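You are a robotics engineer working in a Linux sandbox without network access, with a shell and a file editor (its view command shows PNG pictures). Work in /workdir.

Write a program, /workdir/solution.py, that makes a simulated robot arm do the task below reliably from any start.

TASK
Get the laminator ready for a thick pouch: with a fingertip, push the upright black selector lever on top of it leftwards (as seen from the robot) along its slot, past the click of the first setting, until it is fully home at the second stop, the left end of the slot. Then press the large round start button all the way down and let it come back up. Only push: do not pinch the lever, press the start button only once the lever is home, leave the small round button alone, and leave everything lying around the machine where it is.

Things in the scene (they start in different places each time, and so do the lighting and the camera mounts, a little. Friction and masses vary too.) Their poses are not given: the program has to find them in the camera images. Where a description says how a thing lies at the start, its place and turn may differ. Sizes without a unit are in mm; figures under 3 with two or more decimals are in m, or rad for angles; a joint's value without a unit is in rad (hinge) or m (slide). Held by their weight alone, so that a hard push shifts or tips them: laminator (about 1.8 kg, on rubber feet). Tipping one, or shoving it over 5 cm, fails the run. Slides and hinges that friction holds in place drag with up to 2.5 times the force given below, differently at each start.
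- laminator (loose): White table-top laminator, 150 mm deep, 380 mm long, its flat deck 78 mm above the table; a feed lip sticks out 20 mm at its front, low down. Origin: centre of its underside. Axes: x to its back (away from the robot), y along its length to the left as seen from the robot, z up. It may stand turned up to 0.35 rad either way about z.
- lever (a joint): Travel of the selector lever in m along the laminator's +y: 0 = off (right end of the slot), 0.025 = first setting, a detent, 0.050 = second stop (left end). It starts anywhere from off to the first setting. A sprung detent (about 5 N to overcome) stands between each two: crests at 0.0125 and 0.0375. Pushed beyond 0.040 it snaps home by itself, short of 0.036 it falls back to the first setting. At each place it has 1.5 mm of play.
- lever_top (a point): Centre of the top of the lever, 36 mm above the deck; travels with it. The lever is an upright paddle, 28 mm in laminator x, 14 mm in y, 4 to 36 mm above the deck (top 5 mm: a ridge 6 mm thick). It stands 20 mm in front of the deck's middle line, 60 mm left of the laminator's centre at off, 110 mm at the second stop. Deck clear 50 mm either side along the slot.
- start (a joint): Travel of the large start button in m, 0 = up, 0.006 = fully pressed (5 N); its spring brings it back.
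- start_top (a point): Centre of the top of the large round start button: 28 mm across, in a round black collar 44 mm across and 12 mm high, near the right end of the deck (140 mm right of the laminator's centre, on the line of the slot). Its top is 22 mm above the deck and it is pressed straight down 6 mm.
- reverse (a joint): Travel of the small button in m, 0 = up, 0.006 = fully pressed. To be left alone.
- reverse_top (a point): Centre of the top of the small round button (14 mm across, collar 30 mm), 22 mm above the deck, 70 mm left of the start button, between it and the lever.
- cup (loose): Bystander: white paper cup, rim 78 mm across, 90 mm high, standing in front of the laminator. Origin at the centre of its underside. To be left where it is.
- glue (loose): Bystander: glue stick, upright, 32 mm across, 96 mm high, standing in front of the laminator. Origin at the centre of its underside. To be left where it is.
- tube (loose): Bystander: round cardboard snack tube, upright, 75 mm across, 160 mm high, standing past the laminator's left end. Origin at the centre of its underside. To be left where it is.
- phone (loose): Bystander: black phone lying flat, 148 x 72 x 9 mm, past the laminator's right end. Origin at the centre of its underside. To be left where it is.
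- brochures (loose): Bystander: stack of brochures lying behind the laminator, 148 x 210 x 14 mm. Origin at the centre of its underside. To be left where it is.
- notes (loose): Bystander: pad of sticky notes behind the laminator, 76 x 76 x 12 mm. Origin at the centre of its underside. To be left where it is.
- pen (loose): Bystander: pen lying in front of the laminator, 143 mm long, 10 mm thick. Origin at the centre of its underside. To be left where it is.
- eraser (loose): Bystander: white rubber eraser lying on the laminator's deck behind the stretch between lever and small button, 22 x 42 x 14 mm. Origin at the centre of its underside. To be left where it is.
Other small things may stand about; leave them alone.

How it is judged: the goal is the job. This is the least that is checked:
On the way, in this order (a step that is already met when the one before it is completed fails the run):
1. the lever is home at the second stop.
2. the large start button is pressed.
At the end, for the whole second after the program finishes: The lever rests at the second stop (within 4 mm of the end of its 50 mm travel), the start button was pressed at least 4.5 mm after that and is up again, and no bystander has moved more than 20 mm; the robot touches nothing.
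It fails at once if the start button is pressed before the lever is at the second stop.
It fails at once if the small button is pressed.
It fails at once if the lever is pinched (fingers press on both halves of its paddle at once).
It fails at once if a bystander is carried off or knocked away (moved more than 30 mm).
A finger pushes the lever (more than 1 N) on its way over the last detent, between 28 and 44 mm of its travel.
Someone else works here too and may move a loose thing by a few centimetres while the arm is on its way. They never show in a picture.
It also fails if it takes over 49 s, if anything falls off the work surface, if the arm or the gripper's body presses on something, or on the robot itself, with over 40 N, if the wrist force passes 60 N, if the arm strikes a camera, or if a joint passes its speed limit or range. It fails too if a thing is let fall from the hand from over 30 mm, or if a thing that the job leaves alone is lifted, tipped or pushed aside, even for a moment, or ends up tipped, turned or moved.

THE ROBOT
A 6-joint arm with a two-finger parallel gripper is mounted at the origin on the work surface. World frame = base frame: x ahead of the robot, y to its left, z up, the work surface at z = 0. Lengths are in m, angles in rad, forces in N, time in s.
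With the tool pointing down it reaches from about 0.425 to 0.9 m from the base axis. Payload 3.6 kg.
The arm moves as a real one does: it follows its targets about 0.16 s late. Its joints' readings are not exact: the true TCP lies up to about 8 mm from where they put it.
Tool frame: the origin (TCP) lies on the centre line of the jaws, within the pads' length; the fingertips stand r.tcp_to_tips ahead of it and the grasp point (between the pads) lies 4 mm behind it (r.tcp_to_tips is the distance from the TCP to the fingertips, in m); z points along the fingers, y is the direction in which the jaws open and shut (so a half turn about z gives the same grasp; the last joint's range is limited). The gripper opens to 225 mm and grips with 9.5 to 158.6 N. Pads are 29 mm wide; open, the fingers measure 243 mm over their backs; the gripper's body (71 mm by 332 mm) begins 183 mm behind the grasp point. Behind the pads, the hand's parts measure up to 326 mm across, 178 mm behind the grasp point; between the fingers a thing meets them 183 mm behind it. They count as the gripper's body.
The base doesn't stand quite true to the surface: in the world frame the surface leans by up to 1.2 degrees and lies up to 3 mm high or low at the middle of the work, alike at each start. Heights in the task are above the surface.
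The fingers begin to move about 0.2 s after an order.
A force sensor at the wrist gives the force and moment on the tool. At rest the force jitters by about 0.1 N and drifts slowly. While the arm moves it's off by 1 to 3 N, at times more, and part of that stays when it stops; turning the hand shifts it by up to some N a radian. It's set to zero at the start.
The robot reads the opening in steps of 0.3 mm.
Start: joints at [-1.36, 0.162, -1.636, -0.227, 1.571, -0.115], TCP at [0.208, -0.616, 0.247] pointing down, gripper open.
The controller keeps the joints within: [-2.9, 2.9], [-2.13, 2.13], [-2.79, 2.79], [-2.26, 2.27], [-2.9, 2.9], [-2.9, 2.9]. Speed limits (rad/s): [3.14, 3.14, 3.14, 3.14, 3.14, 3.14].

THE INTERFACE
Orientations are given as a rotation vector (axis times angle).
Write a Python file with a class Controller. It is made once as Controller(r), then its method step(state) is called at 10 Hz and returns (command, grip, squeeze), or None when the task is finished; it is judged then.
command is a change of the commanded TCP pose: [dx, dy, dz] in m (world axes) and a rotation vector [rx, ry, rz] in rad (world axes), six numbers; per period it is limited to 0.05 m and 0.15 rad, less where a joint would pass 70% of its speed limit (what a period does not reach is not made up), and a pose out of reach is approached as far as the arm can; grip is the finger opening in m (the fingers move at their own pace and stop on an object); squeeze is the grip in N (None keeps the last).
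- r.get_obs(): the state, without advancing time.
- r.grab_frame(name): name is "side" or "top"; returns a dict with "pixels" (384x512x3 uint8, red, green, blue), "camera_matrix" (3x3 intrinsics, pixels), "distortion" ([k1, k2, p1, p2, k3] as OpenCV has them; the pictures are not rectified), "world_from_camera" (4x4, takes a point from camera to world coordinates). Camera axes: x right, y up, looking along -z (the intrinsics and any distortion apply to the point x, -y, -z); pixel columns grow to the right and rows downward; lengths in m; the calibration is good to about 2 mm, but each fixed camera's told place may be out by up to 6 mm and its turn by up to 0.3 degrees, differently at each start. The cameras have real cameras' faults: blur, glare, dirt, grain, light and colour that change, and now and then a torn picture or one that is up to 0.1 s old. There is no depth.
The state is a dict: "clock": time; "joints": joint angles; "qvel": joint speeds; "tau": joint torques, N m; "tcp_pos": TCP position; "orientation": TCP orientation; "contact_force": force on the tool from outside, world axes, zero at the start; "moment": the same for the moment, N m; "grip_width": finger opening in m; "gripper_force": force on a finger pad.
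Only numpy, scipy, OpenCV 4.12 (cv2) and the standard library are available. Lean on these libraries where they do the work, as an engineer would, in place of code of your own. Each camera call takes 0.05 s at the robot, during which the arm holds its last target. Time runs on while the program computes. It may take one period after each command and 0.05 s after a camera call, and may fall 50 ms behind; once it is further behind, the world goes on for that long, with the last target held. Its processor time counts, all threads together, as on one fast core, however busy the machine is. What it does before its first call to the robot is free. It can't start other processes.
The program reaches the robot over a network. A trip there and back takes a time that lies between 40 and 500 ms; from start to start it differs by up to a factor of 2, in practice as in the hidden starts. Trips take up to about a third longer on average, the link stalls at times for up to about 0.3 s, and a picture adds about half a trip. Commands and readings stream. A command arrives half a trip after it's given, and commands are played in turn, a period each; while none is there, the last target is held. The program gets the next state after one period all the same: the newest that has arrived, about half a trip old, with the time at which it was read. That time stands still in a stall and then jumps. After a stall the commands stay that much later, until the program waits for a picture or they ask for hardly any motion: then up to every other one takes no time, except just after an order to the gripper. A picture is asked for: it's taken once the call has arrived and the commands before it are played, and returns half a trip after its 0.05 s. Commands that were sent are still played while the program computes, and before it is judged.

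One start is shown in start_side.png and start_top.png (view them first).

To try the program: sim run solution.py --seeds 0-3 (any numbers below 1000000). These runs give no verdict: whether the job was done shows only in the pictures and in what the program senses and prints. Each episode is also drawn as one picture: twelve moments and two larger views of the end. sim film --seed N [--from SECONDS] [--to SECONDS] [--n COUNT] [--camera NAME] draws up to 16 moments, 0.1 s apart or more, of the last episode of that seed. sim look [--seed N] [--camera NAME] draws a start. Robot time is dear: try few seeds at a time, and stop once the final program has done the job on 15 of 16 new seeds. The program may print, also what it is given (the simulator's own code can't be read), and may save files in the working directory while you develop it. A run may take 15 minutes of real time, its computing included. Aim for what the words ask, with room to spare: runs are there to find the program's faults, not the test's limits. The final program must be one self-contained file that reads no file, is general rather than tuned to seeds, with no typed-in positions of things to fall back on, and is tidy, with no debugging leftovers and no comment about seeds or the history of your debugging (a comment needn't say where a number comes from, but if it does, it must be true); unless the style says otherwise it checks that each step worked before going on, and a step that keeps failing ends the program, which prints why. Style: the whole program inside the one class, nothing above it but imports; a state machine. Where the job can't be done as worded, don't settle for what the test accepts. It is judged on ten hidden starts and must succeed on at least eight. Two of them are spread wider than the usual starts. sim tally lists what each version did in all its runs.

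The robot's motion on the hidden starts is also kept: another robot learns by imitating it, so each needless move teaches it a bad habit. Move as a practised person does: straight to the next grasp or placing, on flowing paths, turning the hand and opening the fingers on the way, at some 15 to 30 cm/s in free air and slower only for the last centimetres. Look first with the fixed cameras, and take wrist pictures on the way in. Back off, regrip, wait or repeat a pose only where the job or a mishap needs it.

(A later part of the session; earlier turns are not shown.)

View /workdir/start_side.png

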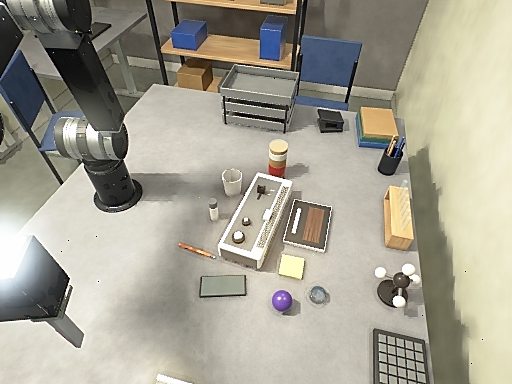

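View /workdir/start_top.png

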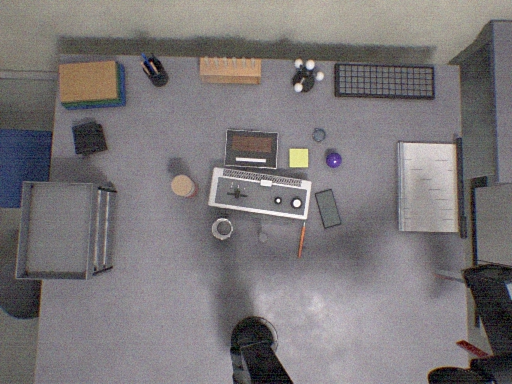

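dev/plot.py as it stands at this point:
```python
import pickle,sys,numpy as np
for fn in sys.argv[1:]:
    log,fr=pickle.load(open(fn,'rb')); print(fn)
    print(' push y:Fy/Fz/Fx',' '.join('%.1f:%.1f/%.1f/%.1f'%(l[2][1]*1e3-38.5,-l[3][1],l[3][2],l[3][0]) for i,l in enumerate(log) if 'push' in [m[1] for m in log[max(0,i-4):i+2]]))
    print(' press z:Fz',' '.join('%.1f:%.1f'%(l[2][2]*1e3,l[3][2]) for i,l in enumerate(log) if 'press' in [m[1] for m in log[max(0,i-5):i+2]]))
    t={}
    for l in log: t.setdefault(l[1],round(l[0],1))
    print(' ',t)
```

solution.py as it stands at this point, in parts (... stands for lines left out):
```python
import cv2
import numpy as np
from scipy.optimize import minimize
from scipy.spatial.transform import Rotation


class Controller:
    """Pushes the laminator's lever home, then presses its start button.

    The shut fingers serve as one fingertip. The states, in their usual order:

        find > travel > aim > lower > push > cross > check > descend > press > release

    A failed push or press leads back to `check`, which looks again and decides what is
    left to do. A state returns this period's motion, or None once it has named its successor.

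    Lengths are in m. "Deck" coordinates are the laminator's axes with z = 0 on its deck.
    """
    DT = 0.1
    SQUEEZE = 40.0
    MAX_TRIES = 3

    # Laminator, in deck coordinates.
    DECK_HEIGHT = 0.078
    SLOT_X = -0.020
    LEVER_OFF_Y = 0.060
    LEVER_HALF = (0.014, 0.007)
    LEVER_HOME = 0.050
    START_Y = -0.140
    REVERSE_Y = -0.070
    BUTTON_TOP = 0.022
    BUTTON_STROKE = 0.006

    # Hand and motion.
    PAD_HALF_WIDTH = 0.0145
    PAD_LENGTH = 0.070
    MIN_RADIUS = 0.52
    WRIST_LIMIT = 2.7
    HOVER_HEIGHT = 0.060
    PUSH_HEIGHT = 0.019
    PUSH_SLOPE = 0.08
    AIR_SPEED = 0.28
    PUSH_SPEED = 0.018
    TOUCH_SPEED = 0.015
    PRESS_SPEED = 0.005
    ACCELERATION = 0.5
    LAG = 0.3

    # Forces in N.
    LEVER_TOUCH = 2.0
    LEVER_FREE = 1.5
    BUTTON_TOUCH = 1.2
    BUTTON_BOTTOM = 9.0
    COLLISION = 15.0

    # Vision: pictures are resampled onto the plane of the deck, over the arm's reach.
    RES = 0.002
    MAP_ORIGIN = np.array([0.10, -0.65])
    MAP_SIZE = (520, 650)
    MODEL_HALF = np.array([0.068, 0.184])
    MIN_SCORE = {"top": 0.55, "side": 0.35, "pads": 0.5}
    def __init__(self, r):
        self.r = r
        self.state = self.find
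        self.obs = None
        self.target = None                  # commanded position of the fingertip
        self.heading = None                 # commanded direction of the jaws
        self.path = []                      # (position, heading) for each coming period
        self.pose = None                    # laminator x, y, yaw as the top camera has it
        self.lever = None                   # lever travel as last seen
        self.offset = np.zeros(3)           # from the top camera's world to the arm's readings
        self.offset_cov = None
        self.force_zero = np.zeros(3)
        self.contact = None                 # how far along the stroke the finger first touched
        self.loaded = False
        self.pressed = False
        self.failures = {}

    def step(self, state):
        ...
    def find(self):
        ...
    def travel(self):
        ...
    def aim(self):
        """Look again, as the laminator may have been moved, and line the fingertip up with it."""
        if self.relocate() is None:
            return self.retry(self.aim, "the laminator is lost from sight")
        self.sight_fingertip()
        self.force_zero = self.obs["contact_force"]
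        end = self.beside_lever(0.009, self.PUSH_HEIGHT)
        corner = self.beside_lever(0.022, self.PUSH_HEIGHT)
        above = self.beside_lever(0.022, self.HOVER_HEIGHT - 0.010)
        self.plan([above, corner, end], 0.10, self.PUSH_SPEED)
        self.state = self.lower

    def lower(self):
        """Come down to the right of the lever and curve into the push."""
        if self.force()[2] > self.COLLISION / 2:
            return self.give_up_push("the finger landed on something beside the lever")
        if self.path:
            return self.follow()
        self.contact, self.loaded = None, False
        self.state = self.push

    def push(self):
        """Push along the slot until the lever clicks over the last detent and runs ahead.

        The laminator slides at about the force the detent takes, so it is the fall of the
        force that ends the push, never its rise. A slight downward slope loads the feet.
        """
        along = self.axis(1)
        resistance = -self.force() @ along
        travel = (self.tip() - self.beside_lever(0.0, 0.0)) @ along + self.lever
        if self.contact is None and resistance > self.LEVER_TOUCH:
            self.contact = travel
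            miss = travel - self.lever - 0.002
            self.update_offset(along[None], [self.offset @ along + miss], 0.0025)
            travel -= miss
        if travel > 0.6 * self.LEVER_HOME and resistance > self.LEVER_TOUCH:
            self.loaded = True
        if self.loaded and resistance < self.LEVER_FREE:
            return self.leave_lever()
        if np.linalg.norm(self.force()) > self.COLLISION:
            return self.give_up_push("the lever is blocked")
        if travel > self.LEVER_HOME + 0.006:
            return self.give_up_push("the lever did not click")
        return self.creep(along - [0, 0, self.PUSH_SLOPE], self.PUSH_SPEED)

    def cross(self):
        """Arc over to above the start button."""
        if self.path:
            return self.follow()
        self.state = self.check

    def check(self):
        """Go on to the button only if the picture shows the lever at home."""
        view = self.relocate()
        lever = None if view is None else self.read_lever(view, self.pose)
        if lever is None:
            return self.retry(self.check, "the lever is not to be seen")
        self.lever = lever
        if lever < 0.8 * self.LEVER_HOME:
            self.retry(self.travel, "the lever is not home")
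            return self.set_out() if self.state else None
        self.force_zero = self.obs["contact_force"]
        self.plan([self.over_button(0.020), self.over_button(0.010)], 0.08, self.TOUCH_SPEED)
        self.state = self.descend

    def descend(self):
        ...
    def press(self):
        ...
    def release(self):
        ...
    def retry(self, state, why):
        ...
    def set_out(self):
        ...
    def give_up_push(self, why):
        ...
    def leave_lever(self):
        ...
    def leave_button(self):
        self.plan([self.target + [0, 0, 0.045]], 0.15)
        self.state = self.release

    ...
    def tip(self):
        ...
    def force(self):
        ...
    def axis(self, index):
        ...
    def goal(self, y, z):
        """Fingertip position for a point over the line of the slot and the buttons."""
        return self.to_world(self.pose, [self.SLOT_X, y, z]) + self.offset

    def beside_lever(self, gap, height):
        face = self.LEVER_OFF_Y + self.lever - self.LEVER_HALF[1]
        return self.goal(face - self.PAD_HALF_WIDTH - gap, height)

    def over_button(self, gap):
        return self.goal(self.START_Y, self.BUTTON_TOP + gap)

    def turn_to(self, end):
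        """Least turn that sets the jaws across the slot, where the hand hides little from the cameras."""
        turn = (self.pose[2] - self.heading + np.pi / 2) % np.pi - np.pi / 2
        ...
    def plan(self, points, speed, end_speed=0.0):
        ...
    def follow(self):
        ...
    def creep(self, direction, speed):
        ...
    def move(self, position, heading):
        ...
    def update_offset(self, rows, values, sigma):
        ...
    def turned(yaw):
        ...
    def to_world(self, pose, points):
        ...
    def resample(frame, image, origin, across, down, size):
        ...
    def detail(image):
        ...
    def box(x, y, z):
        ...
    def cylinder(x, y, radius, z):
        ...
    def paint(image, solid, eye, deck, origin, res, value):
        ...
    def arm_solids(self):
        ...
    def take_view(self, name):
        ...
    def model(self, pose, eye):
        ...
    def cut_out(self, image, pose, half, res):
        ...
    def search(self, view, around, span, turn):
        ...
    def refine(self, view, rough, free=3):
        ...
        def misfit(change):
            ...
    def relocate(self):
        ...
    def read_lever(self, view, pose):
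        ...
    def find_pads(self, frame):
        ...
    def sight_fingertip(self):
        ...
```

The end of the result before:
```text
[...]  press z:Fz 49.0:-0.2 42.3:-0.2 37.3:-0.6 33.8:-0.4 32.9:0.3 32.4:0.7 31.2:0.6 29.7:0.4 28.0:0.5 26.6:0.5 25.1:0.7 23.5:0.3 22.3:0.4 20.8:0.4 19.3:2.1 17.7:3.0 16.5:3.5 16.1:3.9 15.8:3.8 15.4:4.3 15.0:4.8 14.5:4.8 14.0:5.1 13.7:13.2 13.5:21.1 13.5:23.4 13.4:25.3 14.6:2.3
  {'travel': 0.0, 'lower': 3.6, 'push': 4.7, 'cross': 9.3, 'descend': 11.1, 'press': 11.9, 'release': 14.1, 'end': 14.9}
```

```bash
cd /workdir; python - <<'E'
import pickle,glob,numpy as np
np.set_printoptions(precision=1,suppress=True,linewidth=200)
for fn in sorted(glob.glob('data/r_*')):
    log,fr=pickle.load(open(fn,'rb')); print(fn)
    for l in log:
        if l[1] in('push',) or (l[1]=='lower'):
            st=l[4]; print('%.2f'%l[0],l[1],st['tcp_pos']*1e3,(l[5]+[0,0,.008]-st['tcp_pos'])*1e3,l[3],st['qvel'][:4]*1e3, (st['moment']*10))
E
```

View /workdir/pics/film_6_3.png

```text
data/r_214630_646_-153.pkl
3.43 lower [ 623.8 -127.8  150.8] [ 3.8  2.9 -6.6] [ 0.3  0.3 -0.1] [ 53.3  82.7  -0.1 -87.2] [ 0.6 -0.1 -0.1]
3.78 lower [ 627.5 -124.7  146.9] [ 1.2 -1.6 -8.6] [-0.3  0.2  0.2] [ 1.7  2.8 -0.3 -4. ] [ 0.2  0.4 -0.1]
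3.88 lower [ 628.1 -124.9  146.6] [  1.5  -2.4 -17. ] [-0.3  0.1  0.3] [  1.6  23.3   1.  -34.1] [ 0.2  0.7 -0.1]
3.98 lower [ 630.2 -125.6  145.4] [  0.   -1.5 -24.7] [-0.8  0.4  0.4] [   1.5   73.2   -0.1 -117.7] [ 0.3  1.1 -0.1]
4.08 lower [ 632.9 -126.5  141.9] [ -2.3   1.  -29.6] [ 0.5 -0.   2.2] [   1.5  112.9  -89.5 -204.2] [-0.3 -0.4 -0.1]
4.18 lower [ 632.5 -126.3  131.7] [ -1.8   3.9 -25.5] [-0.1 -0.2  0.3] [   1.3  133.6 -141.2 -242. ] [0.  0.4 0. ]
4.28 lower [ 631.9 -126.1  122.6] [ -1.    7.3 -19.2] [ 0.3  0.1 -0.1] [  -0.6  124.5 -142.7 -252.2] [ 0.   0.3 -0.1]
4.38 lower [ 631.1 -125.9  113.5] [ -0.3   9.6 -10.4] [-0.2 -1.2 -0.2] [   8.2   92.9 -119.4 -205.3] [-1.6  0.7 -0.1]
4.48 push [ 630.7 -123.8  107.6] [ 0.1  7.6 -4.6] [-0.2 -0.4 -0.4] [  46.2   48.3  -80.7 -127.5] [-0.4  0.5  0. ]
4.58 push [ 630.7 -120.7  104.9] [ 0.1  6.2 -2. ] [ 0.3  0.  -0.2] [ 49.6  15.2 -42.4 -60.2] [0.2 0.4 0.1]
4.68 push [ 630.9 -118.1  104. ] [ 0.   5.4 -1.2] [ 0.1  0.4 -0.1] [ 23.4   1.1 -11.8 -17. ] [ 0.4  0.3 -0. ]
4.78 push [ 631.  -116.6  103.8] [-0.1  5.8 -1.1] [-0.  -0.1  0.2] [ 25.    0.  -10.8  -8.4] [-0.2  0.4  0. ]
4.88 push [ 631.  -114.8  103.4] [-0.   5.8 -0.9] [-0.1 -0.2  0.2] [28.5 -0.5 -8.8 -5.8] [0.1 0.4 0. ]
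4.97 push [ 630.9 -113.1  103. ] [ 0.   5.8 -0.7] [-0.1 -0.3  0.3] [ 29.2  -0.9 -11.9  -7.5] [0.2 0.3 0.1]
5.08 push [ 630.9 -111.2  102.6] [ 0.1  5.7 -0.4] [-0.2  0.1  0.2] [ 27.9  -0.2 -11.6  -6.1] [-0.   0.3 -0.1]
5.17 push [ 630.8 -109.3  102.2] [ 0.2  5.6 -0.2] [-0.2 -0.1  0.3] [27.8 -0.5 -9.5 -6.9] [ 0.   0.5 -0. ]
5.28 push [ 630.8 -107.5  101.8] [0.3 5.6 0.1] [ 0.2 -0.   0.3] [26.   0.  -8.7 -5.4] [-0.   0.2 -0. ]
5.38 push [ 630.8 -105.5  101.4] [0.3 5.4 0.3] [-0.3 -0.2  0.2] [27.   1.1 -7.4 -7. ] [ 0.1  0.2 -0.1]
5.48 push [ 630.7 -103.7  101.1] [0.4 5.4 0.5] [-0.2  0.1  0.1] [ 28.3  -0.2 -11.7  -5.2] [0.1 0.3 0. ]
5.58 push [ 630.7 -101.9  100.8] [0.4 5.4 0.7] [-0.2  0.   0.2] [ 26.   -0.7 -10.7  -8.7] [ 0.   0.4 -0.1]
5.68 push [ 630.8 -100.2  100.6] [0.4 5.6 0.8] [-0.6 -1.5  1.5] [ 27.3  -0.8 -10.8  -8.2] [-4.9  2.   0.2]
5.78 push [630.9 -98.8 100.5] [0.3 5.9 0.7] [-1.2 -3.8  2.1] [ 26.2 -13.7  -7.8  -3.9] [-14.2   4.    0.4]
5.88 push [630.7 -97.8 100.6] [0.6 6.4 0.4] [ 1.2 -7.  -3.4] [ 23.8  -4.9 -11.9  -3.9] [-24.   -4.8   0.2]
5.98 push [630.6 -96.3 100.6] [0.7 6.4 0.3] [-0.2 -7.8 -1.6] [26.  -4.4 -9.9 -6.9] [-26.6  -1.1   0.3]
6.08 push [630.7 -94.8 100.6] [0.6 6.4 0.2] [ 0.3 -8.  -0.6] [23.3 -3.5 -9.2 -5.3] [-27.5  -0.1   0.3]
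6.18 push [630.7 -93.4 100.6] [0.5 6.4 0.1] [-0.1 -8.2 -0.1] [23.1 -4.1 -7.7 -7.3] [-28.4   0.4   0.2]
6.28 push [630.8 -92.  100.6] [0.5 6.4 0. ] [-0.2 -8.4  0.1] [22.6 -2.2 -6.9 -3.5] [-29.5   0.5   0.2]
6.38 push [630.9 -90.7 100.5] [ 0.4  6.4 -0.1] [-0.5 -8.5  0.8] [22.2 -2.8 -6.9 -5.7] [-30.1   0.8   0.2]
6.48 push [631.  -89.2 100.5] [ 0.3  6.4 -0.2] [-0.5 -8.4  1.6] [19.5 -4.3 -5.  -5.7] [-28.9   2.6   0.1]
6.58 push [631.1 -88.  100.5] [ 0.3  6.4 -0.2] [-1.7 -7.   3.4] [21.9 -2.9 -5.8 -5.3] [-24.4   5.4   0.3]
6.68 push [631.1 -86.4 100.4] [ 0.3  6.4 -0.3] [-2.5 -6.3  4.5] [23.3 -3.2 -7.8 -5.3] [-20.6   8.6   0.5]
6.78 push [631.2 -84.9 100.4] [ 0.2  6.4 -0.4] [-3.2 -5.2  5.6] [23.3 -1.2 -5.4 -5.8] [-17.3  10.8   0.6]
6.88 push [631.2 -83.5 100.3] [ 0.2  6.4 -0.4] [-2.  -4.4  4.9] [25.1 -2.8 -5.9 -5.9] [-14.7   7.8   0.4]
6.98 push [631.2 -81.7 100.2] [ 0.2  6.4 -0.4] [-1.2 -3.7  4. ] [ 24.5  -3.8 -10.5  -4. ] [-11.8   4.4   0.3]
7.08 push [631.2 -80.2 100.2] [ 0.3  6.4 -0.5] [-0.5 -2.8  3.6] [25.  -3.8 -8.4 -2. ] [-9.2  1.9  0.2]
7.18 push [631.2 -78.1 100.1] [ 0.3  6.  -0.6] [-0.7 -2.   2.1] [27.2 -3.3 -8.7  1.2] [-6.2  1.4  0.1]
data/r_214631_677_-125.pkl
3.61 lower [ 664.  -107.1  150.8] [ 4.   3.5 -6.6] [ 0.2  0.1 -0.3] [ 50.5  94.2  20.8 -75.2] [ 0.4 -0.6  0. ]
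3.98 lower [ 668.5 -104.   146.6] [-1.5  0.8 -8.1] [ 0.  -0.2  0.2] [ 1.4  3.9  2.1 -2.6] [-0.2  0.3  0.1]
4.07 lower [ 668.8 -104.1  146.6] [ -2.6   1.4 -16.7] [ 0.2 -0.2 -0.3] [ -0.1   6.4   0.8 -27.4] [0.1 0.5 0.2]
4.17 lower [ 670.9 -104.7  147.2] [ -4.6   3.  -26.1] [ 0.2 -0.2  0.9] [  -0.3   22.6  -11.7 -114.8] [-0.2 -0.7  0.1]
4.28 lower [ 671.3 -104.8  143.1] [ -4.    4.8 -29.9] [0.6 0.2 1.8] [  -0.6   63.1 -156.8 -189.3] [-0.2 -0.2 -0.1]
4.38 lower [ 669.  -103.7  133.5] [  0.2   6.1 -26. ] [-0.5 -0.7 -0. ] [  11.8   95.9 -169.  -232.2] [0.1 0.7 0.2]
4.47 lower [ 667.9 -102.2  123.9] [  3.5   7.5 -18.9] [-0.7 -0.4  0. ] [  21.1  111.5 -134.8 -228.9] [-0.2  0.8  0. ]
4.58 lower [ 668.2 -100.4  115.5] [  4.9   7.6 -11. ] [-0.2 -0.1 -0.5] [  35.1  111.   -79.6 -181.6] [-0.2  0.5 -0. ]
4.67 push [669.4 -97.9 109.6] [ 3.6  5.2 -5. ] [ 0.1 -0.5 -0.5] [  43.8   88.3  -20.5 -106.3] [-0.1  0.5  0.2]
4.73 push [670.5 -96.4 107.4] [ 3.6  5.  -3. ] [ 0.7  0.3 -0.1] [ 42.5  66.4   0.5 -66.6] [ 0.1 -0.2  0.2]
4.73 push [670.5 -96.4 107.4] [ 3.6  5.  -3. ] [ 0.7  0.3 -0.1] [ 42.5  66.4   0.5 -66.6] [ 0.1 -0.2  0.2]
4.97 push [671.5 -92.8 103.8] [3.7 2.7 0.5] [ 0.1 -0.3 -0.2] [ 4.4  3.2 -0.1 -4.3] [0.1 0.2 0. ]
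5.08 push [671.5 -92.2 103.3] [4.9 3.5 0.8] [ 0.2 -0.4  0.1] [14.5 12.5 -0.3  0.4] [-0.4 -0.   0.1]
5.17 push [671.6 -90.9 102.3] [5.9 3.6 1.7] [-0.6 -0.5 -1.2] [22.4 20.4 22.9 -1.3] [ 0.4  0.9 -0.1]
5.28 push [673.6 -89.8 103. ] [5.  3.9 0.8] [ 0.2 -0.2  0.1] [26.3 21.1 45.2 -1.4] [0.  0.1 0. ]
5.38 push [675.9 -88.7 103.9] [ 3.9  4.2 -0.2] [-0.2  0.  -0.1] [22.8 20.6 40.3 -0.9] [-0.1 -0.  -0. ]
5.47 push [677.8 -87.5 104.4] [ 3.1  4.4 -0.9] [ 0.3 -0.2 -0.1] [24.1 21.3 36.1  0.1] [0.  0.1 0.3]
5.58 push [679.5 -86.2 104.7] [ 2.5  4.5 -1.3] [-0.2 -0.2  0. ] [24.  20.6 32.1  0.3] [0.1 0.2 0.1]
5.67 push [681.1 -84.9 104.9] [ 2.1  4.6 -1.6] [ 0.2 -0.2 -0.1] [22.7 22.9 29.9  1.6] [0.1 0.2 0. ]
5.78 push [682.  -83.6 104.7] [ 2.4  4.7 -1.6] [ 0.3 -0.4  0.1] [21.6 21.9 25.2 24.3] [0.  0.4 0.1]
5.88 push [682.6 -82.1 104.2] [ 2.8  4.6 -1.3] [ 0.3 -0.4  0. ] [22.8 20.4 28.6 14.4] [-0.1  0.3  0. ]
5.97 push [683.6 -80.7 103.9] [ 3.   4.5 -1.1] [-0.1 -0.2 -0.1] [23.5 21.1 28.9 12.6] [-0.1  0.3  0. ]
6.08 push [684.3 -80.  103.8] [ 3.4  5.3 -1.2] [-4.3 -9.1  8.3] [18.6 16.8 27.5 14.1] [-13.2  30.9   0.7]
6.17 push [685.3 -78.9 103.8] [ 3.4  5.4 -1.2] [-4.1 -7.5  7.3] [24.6 20.  26.7  5.6] [-10.2  27.4   0.8]
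6.28 push [686.6 -77.5 103.7] [ 3.3  5.4 -1.3] [-2.7 -6.5  6. ] [25.  21.7 28.5  6.8] [-9.4 22.2  0.6]
6.38 push [687.7 -76.1 103.6] [ 3.2  5.4 -1.3] [-2.1 -5.2  4.8] [22.2 19.1 27.7  4.1] [-8.2 17.4  0.5]
6.47 push [688.9 -74.8 103.5] [ 3.2  5.5 -1.4] [-1.7 -4.5  4.5] [22.4 20.  29.9  6.3] [-7.6 14.3  0.4]
6.58 push [690.  -73.4 103.3] [ 3.2  5.4 -1.3] [-0.2 -3.8  3.1] [25.  23.2 27.7  9.1] [-7.7  8.8  0.2]
6.67 push [691.2 -71.9 103.1] [ 3.2  5.3 -1.3] [ 0.5 -2.8  2.3] [24.8 23.1 30.1  7.1] [-7.2  4.2  0. ]
6.78 push [692.2 -70.3 102.8] [ 3.3  5.2 -1.1] [ 0.8 -1.5  1.3] [23.6 22.6 27.7 10.7] [-5.6  1.6 -0.2]
6.88 push [693.2 -68.8 102.4] [ 3.5  5.  -0.9] [ 0.7 -1.   1. ] [24.  22.5 28.1 10.5] [-2.6  0.6 -0. ]
6.97 push [694.1 -67.4 102.2] [ 3.7  5.  -0.8] [ 0.2 -0.2 -0.1] [23.3 21.4 27.  10.3] [0.  0.1 0.2]
7.08 push [695.4 -65.5 102. ] [ 3.5  4.5 -0.8] [ 0.1 -0.  -0.2] [21.  20.4 29.8  7. ] [0.1 0.  0.1]
7.17 push [696.5 -64.2 101.9] [ 3.5  4.6 -0.8] [-0.7 -1.7  1.4] [22.1 21.2 29.8 10.7] [-2.4  5.9  0.4]
7.28 push [697.6 -62.9 101.9] [ 3.6  4.7 -0.9] [-0.8 -2.2  2. ] [19.5 19.3 26.9  6.5] [-1.8  6.5  0.3]
7.38 push [698.8 -61.6 101.8] [ 3.6  4.8 -1. ] [-1.1 -1.8  1.5] [23.8 22.7 29.7  6.1] [-2.1  6.5  0.4]
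7.47 push [699.9 -60.4 101.7] [ 3.6  5.  -1. ] [-3.6 -8.   7. ] [17.4 19.4 30.2 11.1] [-11.6  26.6   0.8]
7.58 push [700.9 -59.2 101.7] [ 3.7  5.2 -1.1] [-4.  -8.   7.6] [20.2 22.2 30.   5.8] [-10.7  28.5   0.8]
7.67 push [702.2 -57.8 101.6] [ 3.6  5.2 -1.2] [-2.9 -6.8  6.3] [23.4 23.8 30.5  7.6] [-9.5 23.   0.7]
7.78 push [703.4 -56.4 101.5] [ 3.5  5.1 -1.2] [-2.3 -5.3  5. ] [24.2 22.2 29.5  7.3] [-8.6 17.9  0.6]
7.88 push [704.6 -55.  101.3] [ 3.4  5.1 -1.2] [-1.5 -4.8  4.3] [23.3 22.8 30.2  7.7] [-7.4 13.9  0.6]
7.97 push [705.8 -53.5 101.2] [ 3.4  5.1 -1.2] [-0.5 -3.8  3.6] [25.4 23.5 33.4  4.6] [-7.2  9.1  0.3]
8.07 push [707. -52. 101.] [ 3.3  5.  -1.2] [ 0.  -2.7  2.9] [23.7 22.5 32.3  8.6] [-6.5  5.2  0.1]
8.18 push [708.  -50.5 100.7] [ 3.4  4.8 -1. ] [ 0.7 -1.9  1.4] [22.8 25.5 31.3 10.7] [-5.   1.9  0.2]
data/r_214632_562_-20.pkl
3.56 lower [540.4 -30.  151.6] [ 1.4  6.1 -7.2] [ 0.2  0.5 -0.2] [  70.    83.9  -37.2 -117.6] [ 0.7  0.2 -0.1]
3.98 lower [542.4 -25.2 146.6] [-1.8  3.4 -7.5] [-0.2 -0.1  0.2] [-1.1  0.3 -1.9 -1.5] [-0.1  0.4  0. ]
4.08 lower [542.4 -24.9 146.3] [ -2.8   5.3 -15.4] [-0.2 -0.2  0.5] [  9.8   5.3 -26.2 -32.5] [-0.2  0.4 -0.1]
4.17 lower [542.  -24.2 144.8] [ -3.5   6.6 -22.5] [ 0.1 -0.5  1. ] [  19.3   25.3  -72.8 -100.9] [-0.3  0.3  0. ]
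4.27 lower [541.3 -22.7 141. ] [ -3.9   7.6 -26.5] [ 0.6 -0.4  1. ] [  31.7   62.8 -135.5 -197.2] [-0.3  0.4  0.1]
4.38 lower [540.  -20.5 133.3] [ -3.9   8.5 -24.2] [-0.1 -0.4  0.6] [  33.8  100.2 -176.7 -268.8] [-0.2  0.6 -0.2]
4.48 lower [538.7 -18.2 124.4] [ -4.    9.5 -17.8] [0.  0.1 0.2] [  38.6  108.8 -175.9 -283. ] [-0.2  0.5 -0.1]
4.58 lower [537.6 -15.9 117.3] [ -3.8   9.5 -11.2] [-0.1  0.  -0.3] [  47.1   91.4 -153.6 -245. ] [-0.3  0.4  0. ]
4.67 push [536.3 -13.  111.4] [-2.5  6.6 -5.3] [-0.2 -0.1 -0.6] [  53.5   50.4 -113.5 -165. ] [-0.1  0.3  0. ]
4.78 push [534.9  -9.7 108. ] [-1.8  5.  -2. ] [-0.2 -0.2 -0.6] [ 48.8   7.  -63.7 -73.7] [0.2 0.5 0. ]
4.88 push [534.2  -7.6 106.9] [-1.8  4.6 -1.1] [ 0.2  0.7 -0.3] [ 25.8  -0.5 -26.8 -27.4] [ 0.7  0.6 -0. ]
4.97 push [533.8  -6.6 106.5] [-2.1  5.2 -0.8] [-0.2 -0.2  0.2] [ 18.5   0.6 -11.3  -8.1] [-0.3  0.4 -0.1]
5.08 push [533.1  -5.3 105.9] [-2.1  5.6 -0.3] [ 0.2 -0.8  0.1] [ 26.2   0.2 -17.9  -4.9] [-0.   0.3 -0.1]
5.17 push [532.2  -3.7 105. ] [-1.9  5.6  0.4] [-0.2 -0.4 -0. ] [ 29.   -0.3 -18.3  -6.3] [ 0.1  0.3 -0. ]
5.28 push [531.2  -1.9 104.1] [-1.6  5.5  1.1] [ 0.  -0.3 -0.4] [ 30.5   0.9 -18.6  -5.7] [-0.1  0.3 -0.1]
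5.38 push [530.4  -0.2 103.7] [-1.4  5.5  1.5] [ 0.1 -0.4 -0.3] [ 31.1 -21.  -19.8  -8.1] [ 0.   0.3 -0.1]
5.47 push [530.    1.3 104.2] [-1.7  5.6  0.8] [-0.2 -0.2 -0.2] [ 28.4 -27.  -18.5  -9.5] [0.1 0.3 0.1]
5.58 push [529.6   3.1 104.8] [-2.   5.5  0. ] [ 0.  -0.2  0.1] [ 29.4 -26.7 -18.4  -5.4] [-0.1  0.5  0.1]
5.67 push [529.1   4.4 105.1] [-2.2  5.8 -0.4] [-0.2 -0.2  0.4] [ 31.3 -17.7 -18.6  -5.1] [ 0.1  0.5 -0.1]
5.78 push [528.5   6.2 105.3] [-2.2  5.7 -0.7] [ 0.2 -0.5  0. ] [ 28.5 -18.1 -18.   -6.2] [0.  0.3 0. ]
5.88 push [527.8   7.9 105.3] [-2.3  5.7 -0.9] [ 0.   0.1 -0.1] [ 29.6 -16.6 -17.5  -6.3] [ 0.1  0.4 -0.1]
5.97 push [527.4   8.8 105.4] [-2.3  5.9 -1.1] [ 0.9 -6.4 -2.4] [ 26.1 -12.7 -16.6 -11. ] [-19.9 -11.    0.2]
6.08 push [526.8  10.1 105.4] [-2.2  5.9 -1.2] [ 0.  -7.6 -1.8] [ 27.3 -14.  -16.3  -6.9] [-23.9 -10.3   0.1]
6.17 push [526.3  11.4 105.4] [-2.3  5.9 -1.3] [-0.2 -7.7 -0.6] [ 25.8 -11.6 -14.3  -4.2] [-24.4  -9.8   0.2]
6.28 push [525.8  12.6 105.4] [-2.3  5.9 -1.4] [-0.1 -8.1 -0.5] [ 23.2 -10.6 -12.5  -7.5] [-25.6 -10.1  -0. ]
6.37 push [525.4  13.7 105.3] [-2.3  5.8 -1.5] [-0.2 -8.1  0.1] [ 24.   -9.1 -14.   -7.4] [-26.2 -10.1   0.2]
6.47 push [524.9  15.  105.3] [-2.4  5.8 -1.6] [-0.4 -8.5  0.8] [ 21.7  -8.1 -11.8  -5.5] [-27.  -10.2   0.1]
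6.58 push [524.5  16.1 105.3] [-2.4  5.8 -1.6] [-0.2 -8.5  1.3] [ 20.1  -8.4 -11.   -5.6] [-27.5 -10.3   0.1]
6.67 push [524.2  17.2 105.3] [-2.5  5.8 -1.7] [-0.2 -8.8  1.8] [ 20.4  -8.  -11.9  -7.1] [-28.4 -10.8  -0. ]
6.78 push [523.8  18.3 105.3] [-2.5  5.7 -1.8] [-0.1 -8.9  2.2] [ 21.6  -8.5 -11.6  -3.3] [-28.9 -10.7  -0.1]
6.88 push [523.3  19.5 105.3] [-2.6  5.7 -1.9] [-0.6 -9.   2.7] [ 19.8  -7.  -11.1  -4.2] [-29.   -9.9  -0. ]
6.97 push [523.   20.5 105.2] [-2.6  5.7 -1.9] [-1.3 -7.9  4.2] [ 21.1  -7.5 -10.4  -3.5] [-26.5  -5.9   0. ]
7.08 push [522.5  21.6 105.1] [-2.6  5.7 -1.9] [-2.1 -6.8  6.1] [ 22.8  -8.1 -11.2  -1.8] [-23.2  -2.   -0. ]
7.17 push [522.1  22.7 105.1] [-2.7  5.7 -2. ] [-2.3 -6.1  6.3] [ 22.1  -8.6 -13.1  -4.3] [-21.3  -0.5   0.2]
7.28 push [521.6  23.9 105. ] [-2.7  5.7 -2. ] [-1.3 -4.9  5.5] [ 20.9  -6.7 -12.1  -1.8] [-16.8  -2.1   0.2]
7.32 push [521.4  24.4 104.9] [-2.7  5.7 -2. ] [-1.2 -5.   5.3] [ 20.   -8.9 -10.8  -3.4] [-16.2  -2.9  -0. ]
7.47 push [520.6  26.2 104.7] [-2.6  5.5 -1.8] [ 0.5 -3.9  4.2] [ 22.8  -7.2 -12.3  -0.2] [-11.1  -6.1  -0.2]
7.58 push [519.7  27.6 104.2] [-2.4  5.8 -1.5] [ 1.3 -3.   2.7] [ 18.9  -1.7 -15.8  -0.3] [-7.1 -7.6 -0.3]
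7.67 push [519.   28.5 103.8] [-2.1  6.  -1.2] [ 0.8 -3.2  2.6] [ 19.9  -3.7 -13.7  -0.1] [-6.9 -6.6 -0.1]
7.77 push [518.1  30.5 103.3] [-1.9  5.6 -0.8] [ 0.2 -1.9  1.6] [ 27.8  -9.4 -18.1   1. ] [-4.4 -2.5 -0.1]
7.88 push [517.1  32.7 102.8] [-1.6  5.1 -0.5] [-0.  -0.6  0.8] [ 27.8  -7.  -15.   -0.8] [-1.  -0.4  0.2]
7.97 push [516.3  34.2 102.5] [-1.5  5.3 -0.4] [-0.  -0.1 -0.2] [ 25.9  -9.6 -14.2  -0.4] [-0.   0.3 -0.1]
8.07 push [516.1  35.6 102.7] [-2.   5.5 -0.7] [ 0.  -0.4  0.3] [ 31.4 -11.6 -13.3 -11. ] [-0.3  0.2 -0. ]
8.16 push [515.7  36.9 102.7] [-2.3  5.9 -0.9] [-0.7 -1.7  0.1] [ 28.  -10.1 -13.8  -7.1] [-5.2  0.   0.1]
8.27 push [515.1  38.6 102.7] [-2.3  5.9 -1. ] [-1.5 -1.8  1.3] [ 30.8 -12.  -14.1  -4.3] [-7.1  2.9 -0.1]
8.38 push [514.4  40.3 102.6] [-2.3  5.8 -1. ] [-1.5 -1.9  1.4] [ 31.4 -11.1 -16.2  -6.7] [-6.9  2.5  0. ]
8.47 push [513.9  41.8 102.6] [-2.4  5.8 -1.2] [-3.6 -6.2  3.2] [ 27.5 -10.2 -12.9  -7. ] [-23.5   3.8   0.3]
8.57 push [513.4  43.1 102.6] [-2.5  5.8 -1.3] [-4.9 -8.1  4. ] [ 28.9  -9.  -14.2  -4.1] [-31.8   6.    0.4]
8.68 push [512.8  44.8 102.6] [-2.5  5.7 -1.4] [-5.2 -6.7  5.5] [ 31.8  -9.6 -16.4  -8.1] [-28.2   8.9   0.3]
8.78 push [512.1  46.4 102.5] [-2.6  5.8 -1.4] [-4.1 -5.4  4.8] [ 30.2  -8.6 -14.6  -5.1] [-23.1   6.1   0.4]
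8.88 push [511.6  47.9 102.4] [-2.6  5.7 -1.4] [-3.4 -5.1  4.4] [ 28.6  -9.3 -13.2  -6.5] [-19.1   4.3   0.3]
8.97 push [511.   49.6 102.2] [-2.7  5.7 -1.5] [-1.9 -4.3  4. ] [ 32.2  -8.6 -16.3  -5.5] [-14.8   2.    0.1]
9.07 push [510.3  51.2 102.1] [-2.7  5.7 -1.4] [-0.4 -2.9  3.3] [ 33.7  -6.7 -13.6  -5.8] [-10.4  -1.5   0.1]
9.18 push [509.5  53.  101.8] [-2.5  5.5 -1.3] [ 0.5 -2.4  2.5] [ 30.9  -6.6 -15.9  -3.8] [-5.8 -4.2 -0.2]
```

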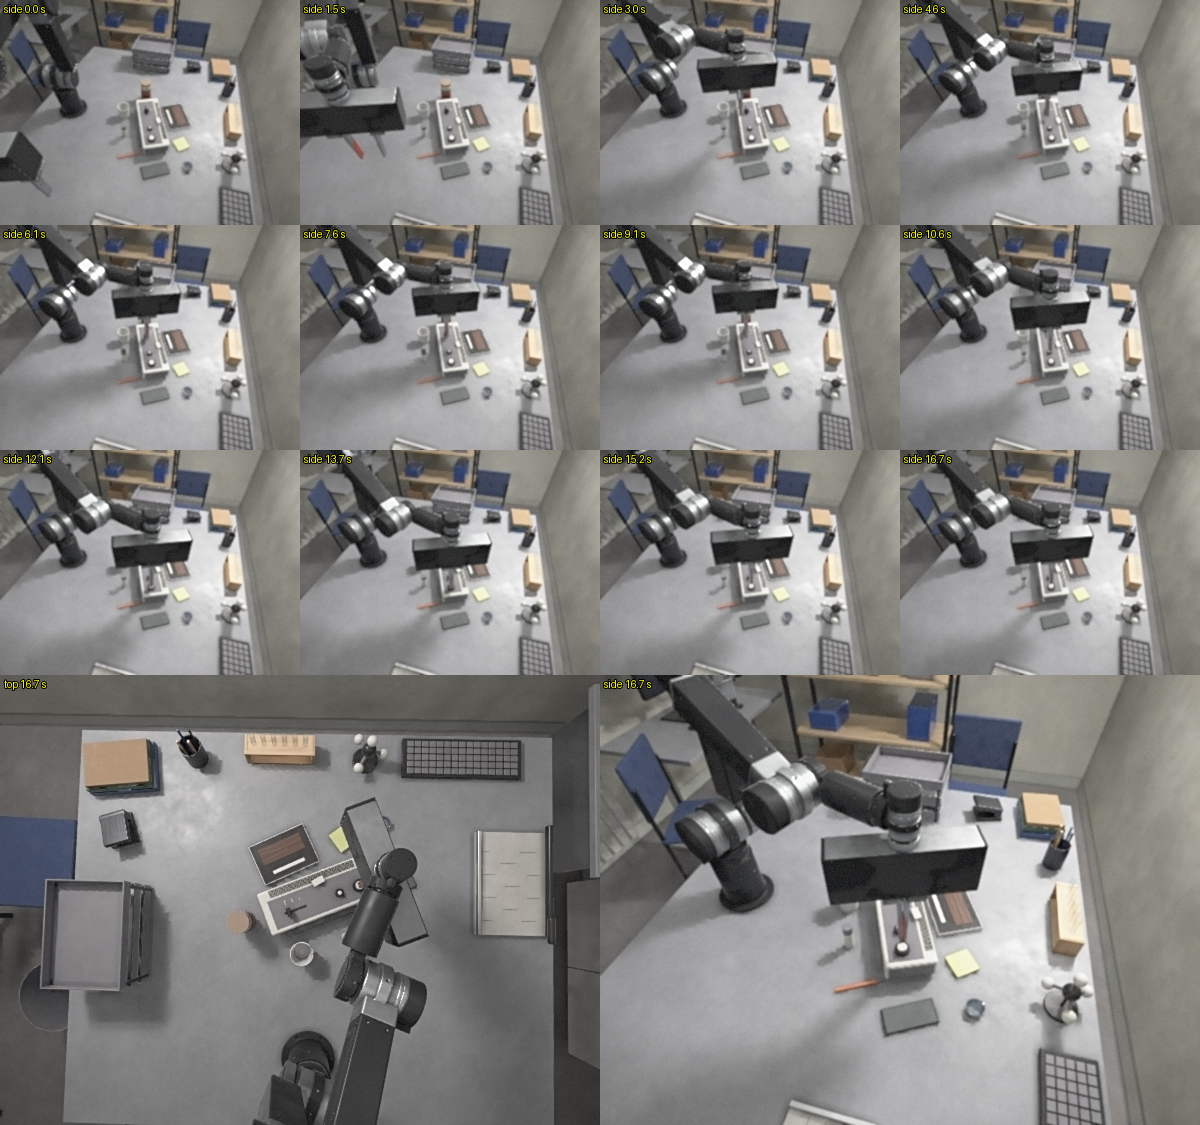

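```bash
cd /workdir; python - <<'E'
s=open('solution.py').read()
def rep(a,b):
    global s
    assert s.count(a)==1,a
    s=s.replace(a,b)
a=s.index('    def lower(self):'); b=s.index('    def cross(self):')
s=s[:a]+'''    def lower(self):
        """Come down to the right of the lever and curve into the push."""
        if self.force()[2] > self.COLLISION / 2:
            return self.give_up_push("the finger landed on something beside the lever")
        if self.path:
            return self.follow()
        self.detent_felt = self.on_last_detent = False
        self.state = self.seat if self.lever > self.LEVER_SNAP else self.push

    def push(self):
        """Push along the slot until the lever clicks over the last detent and runs ahead.

        The laminator slides at about the force a detent takes. So the finger also slides down
        the paddle, and its friction presses the rubber feet onto the table.
        """
        along, down = self.axis(1), np.array([0, 0, -1.0])
        resistance, bearing = -self.force() @ along, self.force()[2]
        if resistance > self.DETENT_FORCE and not self.detent_felt:
            self.detent_felt = True
            miss = min(self.travel_made() - self.DETENT_FEET, key=abs)
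            self.update_offset(along[None], [self.offset @ along + miss], 0.002)
        if resistance > self.LEVER_DRAG and self.travel_made() > self.DETENT_FEET[1] + 0.004:
            self.on_last_detent = True
        if self.on_last_detent and resistance < self.LEVER_FREE:
            self.state = self.seat
            return None
        if max(resistance, bearing) > self.COLLISION:
            return self.give_up_push("the lever is blocked")
        if self.travel_made() > self.LEVER_HOME + 0.006:
            return self.give_up_push("the lever did not click")
        if self.target[2] < self.goal(0.0, self.LOWEST_PUSH)[2]:
            return self.creep(along, self.SEAT_SPEED)
        if resistance > self.DETENT_FORCE and bearing < resistance / 3:
            return self.creep(down, self.SEAT_SPEED)
        return self.creep(along + self.PUSH_SLOPE * down, self.PUSH_SPEED)

    def seat(self):
        """Follow through gently until the lever is felt against the end of its slot."""
        if -self.force() @ self.axis(1) > self.DETENT_FORCE:
            self.seated = True
            return self.leave_lever()
        if self.travel_made() > self.LEVER_HOME + 0.015:
            return self.give_up_push("the end of the slot was not felt")
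        return self.creep(self.axis(1), self.SEAT_SPEED)

'''+s[b:]
rep('find > travel > aim > lower > push > cross','find > travel > aim > lower > push > seat > cross')
rep('''    LEVER_HOME = 0.050
''','''    LEVER_HOME = 0.050
    LEVER_SNAP = 0.040
    DETENT_FEET = np.array([0.003, 0.028])  # travels at which the detents have begun to resist
''')
rep('''    PUSH_HEIGHT = 0.019
    PUSH_SLOPE = 0.08
''','''    PUSH_HEIGHT = 0.023
    LOWEST_PUSH = 0.008
    PUSH_SLOPE = 0.16
''')
rep('''    TOUCH_SPEED''','''    SEAT_SPEED = 0.008
    TOUCH_SPEED''') if False else None
rep('    PUSH_SPEED = 0.018\n','    PUSH_SPEED = 0.018\n    SEAT_SPEED = 0.008\n')
rep('''    LEVER_TOUCH = 2.0
''','''    DETENT_FORCE = 4.5
    LEVER_DRAG = 3.0
''')
rep('''        self.contact = None                 # how far along the stroke the finger first touched
        self.loaded = False
''','''        self.detent_felt = False
        self.on_last_detent = False
        self.seated = False
        self.contact = None                 # depth at which the finger met the button
''')
rep('''        """Go on to the button only if the picture shows the lever at home."""''','''        """Go on to the button only if the lever was felt to seat and the picture shows it at home."""''')
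rep('''        if lever < 0.8 * self.LEVER_HOME:
''','''        if not (self.seated and lever > self.LEVER_SNAP):
            self.seated = False
''')
rep('''    def over_button(self, gap):''','''    def travel_made(self):
        """The travel the lever has if it touches the fingertip."""
        return self.lever + (self.tip() - self.beside_lever(0.0, 0.0)) @ self.axis(1)

    def over_button(self, gap):''')
rep('self.beside_lever(0.009,','self.beside_lever(0.006,')
rep('''        self.plan([self.target + [0, 0, 0.045]], 0.15)
''','''        self.plan([self.target + [0, 0, 0.045]], 0.15)
''')
rep('    PAD_LENGTH = 0.070\n','')
open('solution.py','w').write(s)
E
cat > dev/plot.py <<'E'
import pickle,sys,numpy as np
for fn in sys.argv[1:]:
    log,fr=pickle.load(open(fn,'rb')); print(fn)
    print(' push y(z):Fy/Fz',' '.join('%s%.1f(%.0f):%.1f/%.1f'%('*'*(l[1]=='seat'),l[2][1]*1e3-38.5,l[2][2]*1e3,-l[3][1],l[3][2]) for i,l in enumerate(log) if {'push','seat'}&{m[1] for m in log[max(0,i-4):i+1]}))
    print(' press z:Fz',' '.join('%.1f:%.1f'%(l[2][2]*1e3,l[3][2]) for i,l in enumerate(log) if 'press' in [m[1] for m in log[max(0,i-5):i+2]]))
    t={}
    for l in log: t.setdefault(l[1],round(l[0],1))
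    print(' ',t)
E
mkdir -p data/a; mv data/r_* data/a; cat solution.py dev/tail.py > dev/logged.py; sim run dev/logged.py --seeds 3-6; python dev/plot.py data/r_*
```

```text
seed 3: ran (17.17 s, 0.05 s of it while the program computed)
  peaks (forces smoothed over 0.04 s; joint_speed as a share of its limit): {'wrist_N': 29.29, 'joint_speed': 0.18}
  printed:
    0.12 find top [566.4 -30.5 395.5] 0.86
    0.12 lever 1.0
    3.72 aim top [-0.3  0.1 -3.6] 0.89
    3.88 aim side [2.6 0.6 0. ] 0.83
    3.88 pads [ 3.7  1.5 -7. ]
    3.88 offset [-2.1  3.5  1.1] innov [1.6 4. ]
    5.78 offset [-3.4  7.9 -2.2] innov [5.9]
    11.80 check top [-1.4  3.8  0.9] 0.81
    11.80 lever 48.0
    Done: the lever is home and the start button has been pressed.
    /workdir/data/r_214735_564_-26.pkl
seed 4: ran (14.96 s, 0.05 s of it while the program computed)
  peaks (forces smoothed over 0.04 s; joint_speed as a share of its limit): {'wrist_N': 31.54, 'joint_speed': 0.18}
  printed:
    0.10 find top [511.1 -47.3 418.5] 0.87
    0.10 lever 20.0
    3.58 aim top [-0.1  0.1  1. ] 0.90
    3.71 aim side [ 2.1 -4.3  0. ] 0.80
    3.71 pads [-2.7 -1.2  0. ]
    3.71 offset [ 4.1 -1.8 -1. ] innov [ 1.  -4.7]
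    6.11 offset [ 2.2  2.7 -4.4] innov [6.2]
    9.97 check top [-0.9  1.5  0.5] 0.84
    9.97 lever 48.0
    Done: the lever is home and the start button has been pressed.
    /workdir/data/r_214734_510_-45.pkl
seed 5: ran (16.49 s, 0.05 s of it while the program computed)
  peaks (forces smoothed over 0.04 s; joint_speed as a share of its limit): {'wrist_N': 25.92, 'joint_speed': 0.25}
  printed:
    0.10 find top [ 675.8   15.8 -399.3] 0.84
    0.10 lever -1.0
    4.25 aim top [ 0.1  0.  -0.1] 0.88
    4.38 aim side [-0.2 -1.8  0. ] 0.47
    4.38 pads [ 0.9 -0.4  4. ]
    4.38 offset [-0.9 -3.5 -1. ] innov [-3.4 -1.7]
    6.36 offset [-0.6  2.2 -5.1] innov [7.2]
    11.72 check top [ 0.4  0.2 -2.7] 0.80
    11.72 lever 47.0
    Done: the lever is home and the start button has been pressed.
    /workdir/data/r_214735_676_15.pkl
seed 6: ran (14.54 s, 0.06 s of it while the program computed)
  peaks (forces smoothed over 0.04 s; joint_speed as a share of its limit): {'wrist_N': 20.52, 'joint_speed': 0.19}
  printed:
    0.09 find top [ 664.7 -145.3   65.6] 0.85
    0.09 lever 27.0
    3.81 aim top [-0.4  0.4 -2. ] 0.85
    3.92 aim side [4.3 5.2 0. ] 0.82
    3.92 pads [4.  0.3 2. ]
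    3.92 offset [0.6 2.6 0.6] innov [2.6 1.1]
    5.72 offset [ 0.   6.8 -2.6] innov [5.6]
    9.47 check top [0.3 1.9 3.4] 0.82
    9.47 lever 50.0
    Done: the lever is home and the start button has been pressed.
    /workdir/data/r_214734_664_-143.pkl
seed 3 drawn, picture: /workdir/pics/film_10_3.png
seed 4 drawn, picture: /workdir/pics/film_10_4.png
seed 5 drawn, picture: /workdir/pics/film_10_5.png
seed 6 drawn, picture: /workdir/pics/film_10_6.png
4 run
data/r_214734_510_-45.pkl
 push y(z):Fy/Fz 0.7(36):1.2/0.6 4.4(29):0.6/-1.2 8.8(25):0.1/-0.9 12.0(24):-0.2/-0.3 13.6(23):0.4/0.0 14.5(23):0.4/0.2 15.9(22):0.0/-0.1 17.9(21):0.4/-0.3 19.6(21):0.3/-0.3 21.1(21):0.2/0.1 22.9(21):0.3/-0.1 24.6(21):0.3/0.1 26.4(21):0.3/-0.0 28.2(21):0.4/0.2 29.9(21):0.8/0.0 31.6(21):2.0/1.1 33.0(21):2.0/1.3 29.3(24):6.2/3.1 30.2(24):8.7/3.2 31.5(24):7.5/6.7 33.0(24):6.7/6.2 34.0(24):5.8/5.5 35.2(23):5.2/5.1 36.7(23):4.4/3.9 38.3(22):3.4/2.6 39.5(22):3.0/2.4 41.5(21):2.2/1.7 *43.8(21):0.9/0.2 *45.5(21):0.5/-0.1 *46.7(21):0.2/0.1 *47.4(21):0.4/-0.1 *47.9(21):0.3/-0.0 *48.6(21):0.5/-0.1 *49.3(21):1.9/-0.7 *50.1(21):2.0/-1.3 *50.9(21):1.6/-1.2 51.5(21):5.0/-3.8 52.2(21):5.6/-4.4 52.8(21):4.8/-4.7 52.8(22):4.3/-1.5
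 press z:Fz 48.1:-0.5 41.0:-0.7 36.1:-0.4 33.6:-0.6 32.6:0.2 31.5:0.4 29.8:0.3 28.3:0.2 26.7:0.4 25.3:0.1 23.9:0.3 22.2:1.6 20.9:2.3 19.7:2.6 19.3:3.3 19.0:3.4 18.5:3.9 18.1:4.2 17.5:4.3 17.4:4.4 16.6:7.8 16.4:16.9 16.3:24.0 16.2:26.4 16.2:26.5 18.1:1.9
  {'travel': 0.0, 'lower': 3.5, 'push': 4.4, 'seat': 7.1, 'cross': 8.0, 'descend': 9.8, 'press': 10.6, 'release': 12.6, 'end': 13.4}
data/r_214734_664_-143.pkl
 push y(z):Fy/Fz 12.9(28):0.1/-0.5 17.2(25):-0.4/-0.3 19.8(24):-0.8/0.1 21.0(24):0.2/0.3 22.5(23):0.0/0.5 24.2(23):0.4/-0.0 26.0(22):0.2/0.2 27.8(22):0.2/0.1 29.5(21):0.2/0.3 31.4(21):-0.1/0.7 32.9(21):3.9/4.2 29.4(24):6.9/7.4 30.5(24):7.3/7.0 32.2(23):5.8/6.3 33.6(23):4.8/5.2 34.9(23):4.8/4.4 36.5(22):3.5/3.7 38.5(21):2.5/2.5 40.6(21):1.6/1.0 *42.9(21):0.6/-0.5 *44.8(21):0.3/0.2 *46.1(22):-0.3/0.1 *46.6(22):0.1/0.4 *47.2(22):0.1/0.6 *47.9(22):0.1/0.4 *48.7(22):1.3/0.4 *49.4(22):1.3/0.0 *50.2(22):1.1/0.2 *50.9(22):4.1/-0.1 51.4(22):6.3/-1.3 52.1(22):6.1/-1.3 52.6(22):4.4/-3.6 52.6(24):4.0/-1.7
 press z:Fz 47.8:-0.2 40.7:-0.0 35.9:-0.1 33.4:-0.5 32.6:0.4 31.2:0.3 31.0:0.3 28.4:-0.1 27.8:0.4 26.8:0.3 25.8:0.5 24.7:0.4 23.2:0.3 22.0:0.2 21.0:1.9 19.8:3.2 18.5:3.6 17.5:4.0 17.1:4.6 16.7:4.5 16.2:4.9 15.8:9.6 15.7:15.6 15.7:17.0 15.7:17.0 15.8:7.9
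  {'travel': 0.0, 'lower': 3.5, 'push': 4.6, 'seat': 6.5, 'cross': 7.5, 'descend': 9.3, 'press': 10.1, 'release': 12.1, 'end': 12.9}
data/r_214735_564_-26.pkl
 push y(z):Fy/Fz -14.0(28):-0.1/-0.8 -9.6(25):-0.3/-0.6 -6.3(23):-0.2/-0.3 -5.2(23):-0.1/0.1 -3.9(22):0.1/0.1 -2.2(22):0.7/0.0 -0.3(21):0.4/-0.0 1.7(20):0.2/-0.7 3.3(21):0.4/0.2 4.9(21):0.2/-0.2 6.8(21):0.2/0.1 8.1(21):4.2/0.2 4.3(25):8.9/-1.8 5.8(25):8.4/0.4 6.8(25):8.1/2.7 6.9(24):8.3/6.4 6.9(24):7.7/7.7 7.1(24):8.9/8.0 7.9(24):7.9/8.3 9.3(24):6.3/7.0 10.0(23):6.0/7.1 10.9(23):5.8/6.4 12.2(22):4.7/5.1 13.4(22):4.4/4.2 14.6(21):3.7/3.5 16.6(20):3.1/2.9 18.6(20):2.1/1.8 20.3(20):1.2/0.9 21.1(19):0.8/0.5 23.9(19):0.0/-0.0 25.6(19):0.1/-0.1 26.8(19):1.9/1.4 28.3(19):1.9/1.5 30.2(19):2.0/2.1 31.6(18):7.3/5.7 32.7(18):8.3/7.1 34.2(18):7.2/6.4 35.9(18):5.7/6.0 37.4(18):5.3/5.1 38.9(18):4.6/4.6 40.5(17):3.6/3.4 42.5(17):2.5/2.5 *44.3(16):1.4/1.5 *46.1(15):1.1/0.6 *47.9(15):-0.1/-0.0 *48.5(15):0.0/-0.1 *49.1(15):0.2/0.1 *49.8(15):0.3/0.1 *50.5(15):0.1/-0.0 *51.3(15):1.9/-0.6 *52.0(15):1.8/-0.5 *52.8(15):2.1/-0.7 53.3(15):7.2/-2.9 54.1(15):6.7/-3.4 54.6(16):4.7/-5.0 54.6(17):4.0/-2.2
 press z:Fz 49.4:0.7 42.1:0.2 36.8:-0.1 33.7:0.1 32.8:0.7 32.1:1.1 30.6:0.5 29.4:0.6 27.9:0.6 26.2:0.5 24.7:0.7 23.2:0.8 21.8:0.7 20.3:1.5 18.8:3.1 17.6:3.7 17.1:3.8 16.9:4.1 16.5:4.3 16.0:4.3 15.5:4.7 15.0:5.0 14.5:5.5 14.3:14.7 14.2:22.0 14.1:24.7 14.1:24.8 14.2:17.8
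  {'travel': 0.0, 'lower': 3.6, 'push': 4.6, 'seat': 8.8, 'cross': 9.8, 'descend': 11.6, 'press': 12.4, 'release': 14.6, 'end': 15.4}
data/r_214735_676_15.pkl
 push y(z):Fy/Fz -14.3(28):-0.2/-0.8 -10.2(24):-0.6/0.0 -8.3(22):-0.1/-0.1 -7.4(22):0.2/0.0 -6.2(21):0.1/-0.2 -4.6(21):0.4/-0.2 -2.4(21):0.2/-0.0 -0.5(22):0.1/0.1 1.8(22):0.3/0.3 3.6(22):-0.0/0.1 5.3(21):0.3/0.1 7.3(21):0.2/0.0 9.1(21):1.6/1.4 4.8(25):7.5/6.4 6.4(25):7.0/5.9 8.2(25):5.6/5.3 9.9(24):4.4/4.5 11.7(24):3.9/3.4 13.8(24):2.3/2.4 15.5(23):1.7/1.5 17.5(23):1.0/0.7 19.4(23):0.1/0.2 21.3(22):0.2/0.2 23.4(22):0.1/0.2 25.0(22):1.4/1.0 26.8(22):1.1/0.9 28.5(21):1.6/1.5 30.0(21):7.9/7.9 31.6(21):6.9/6.8 33.5(21):5.3/5.5 35.2(20):4.5/4.6 35.9(20):4.0/4.2 39.0(19):2.5/2.4 40.5(19):1.6/1.7 *41.5(19):1.3/1.6 *43.2(18):0.2/0.6 *44.7(18):-0.5/-0.1 *45.6(18):-0.2/-0.0 *46.3(18):-0.0/0.4 *46.9(18):0.2/0.2 *47.8(18):0.1/0.2 *48.5(18):-0.2/0.5 *49.3(18):1.3/0.7 *49.4(18):1.2/0.6 *50.8(18):1.1/0.6 *51.2(18):2.8/1.2 51.4(18):6.8/4.4 51.6(18):8.4/4.9 52.2(18):8.1/3.9 52.6(18):6.1/0.1
 press z:Fz 48.0:0.2 40.9:-0.7 35.7:-0.8 33.5:-0.9 32.4:0.3 31.2:0.1 29.6:0.0 28.1:-0.1 26.6:-0.2 24.9:-0.5 23.4:-0.3 22.0:1.5 20.5:2.5 19.6:3.0 19.1:3.4 18.7:3.6 18.2:4.0 17.7:4.3 17.2:4.8 16.9:13.6 16.7:21.0 16.7:21.4 16.7:19.1 18.7:1.4
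  {'travel': 0.0, 'lower': 3.9, 'push': 5.1, 'seat': 8.5, 'cross': 9.7, 'descend': 11.5, 'press': 12.3, 'release': 14.1, 'end': 14.9}
```

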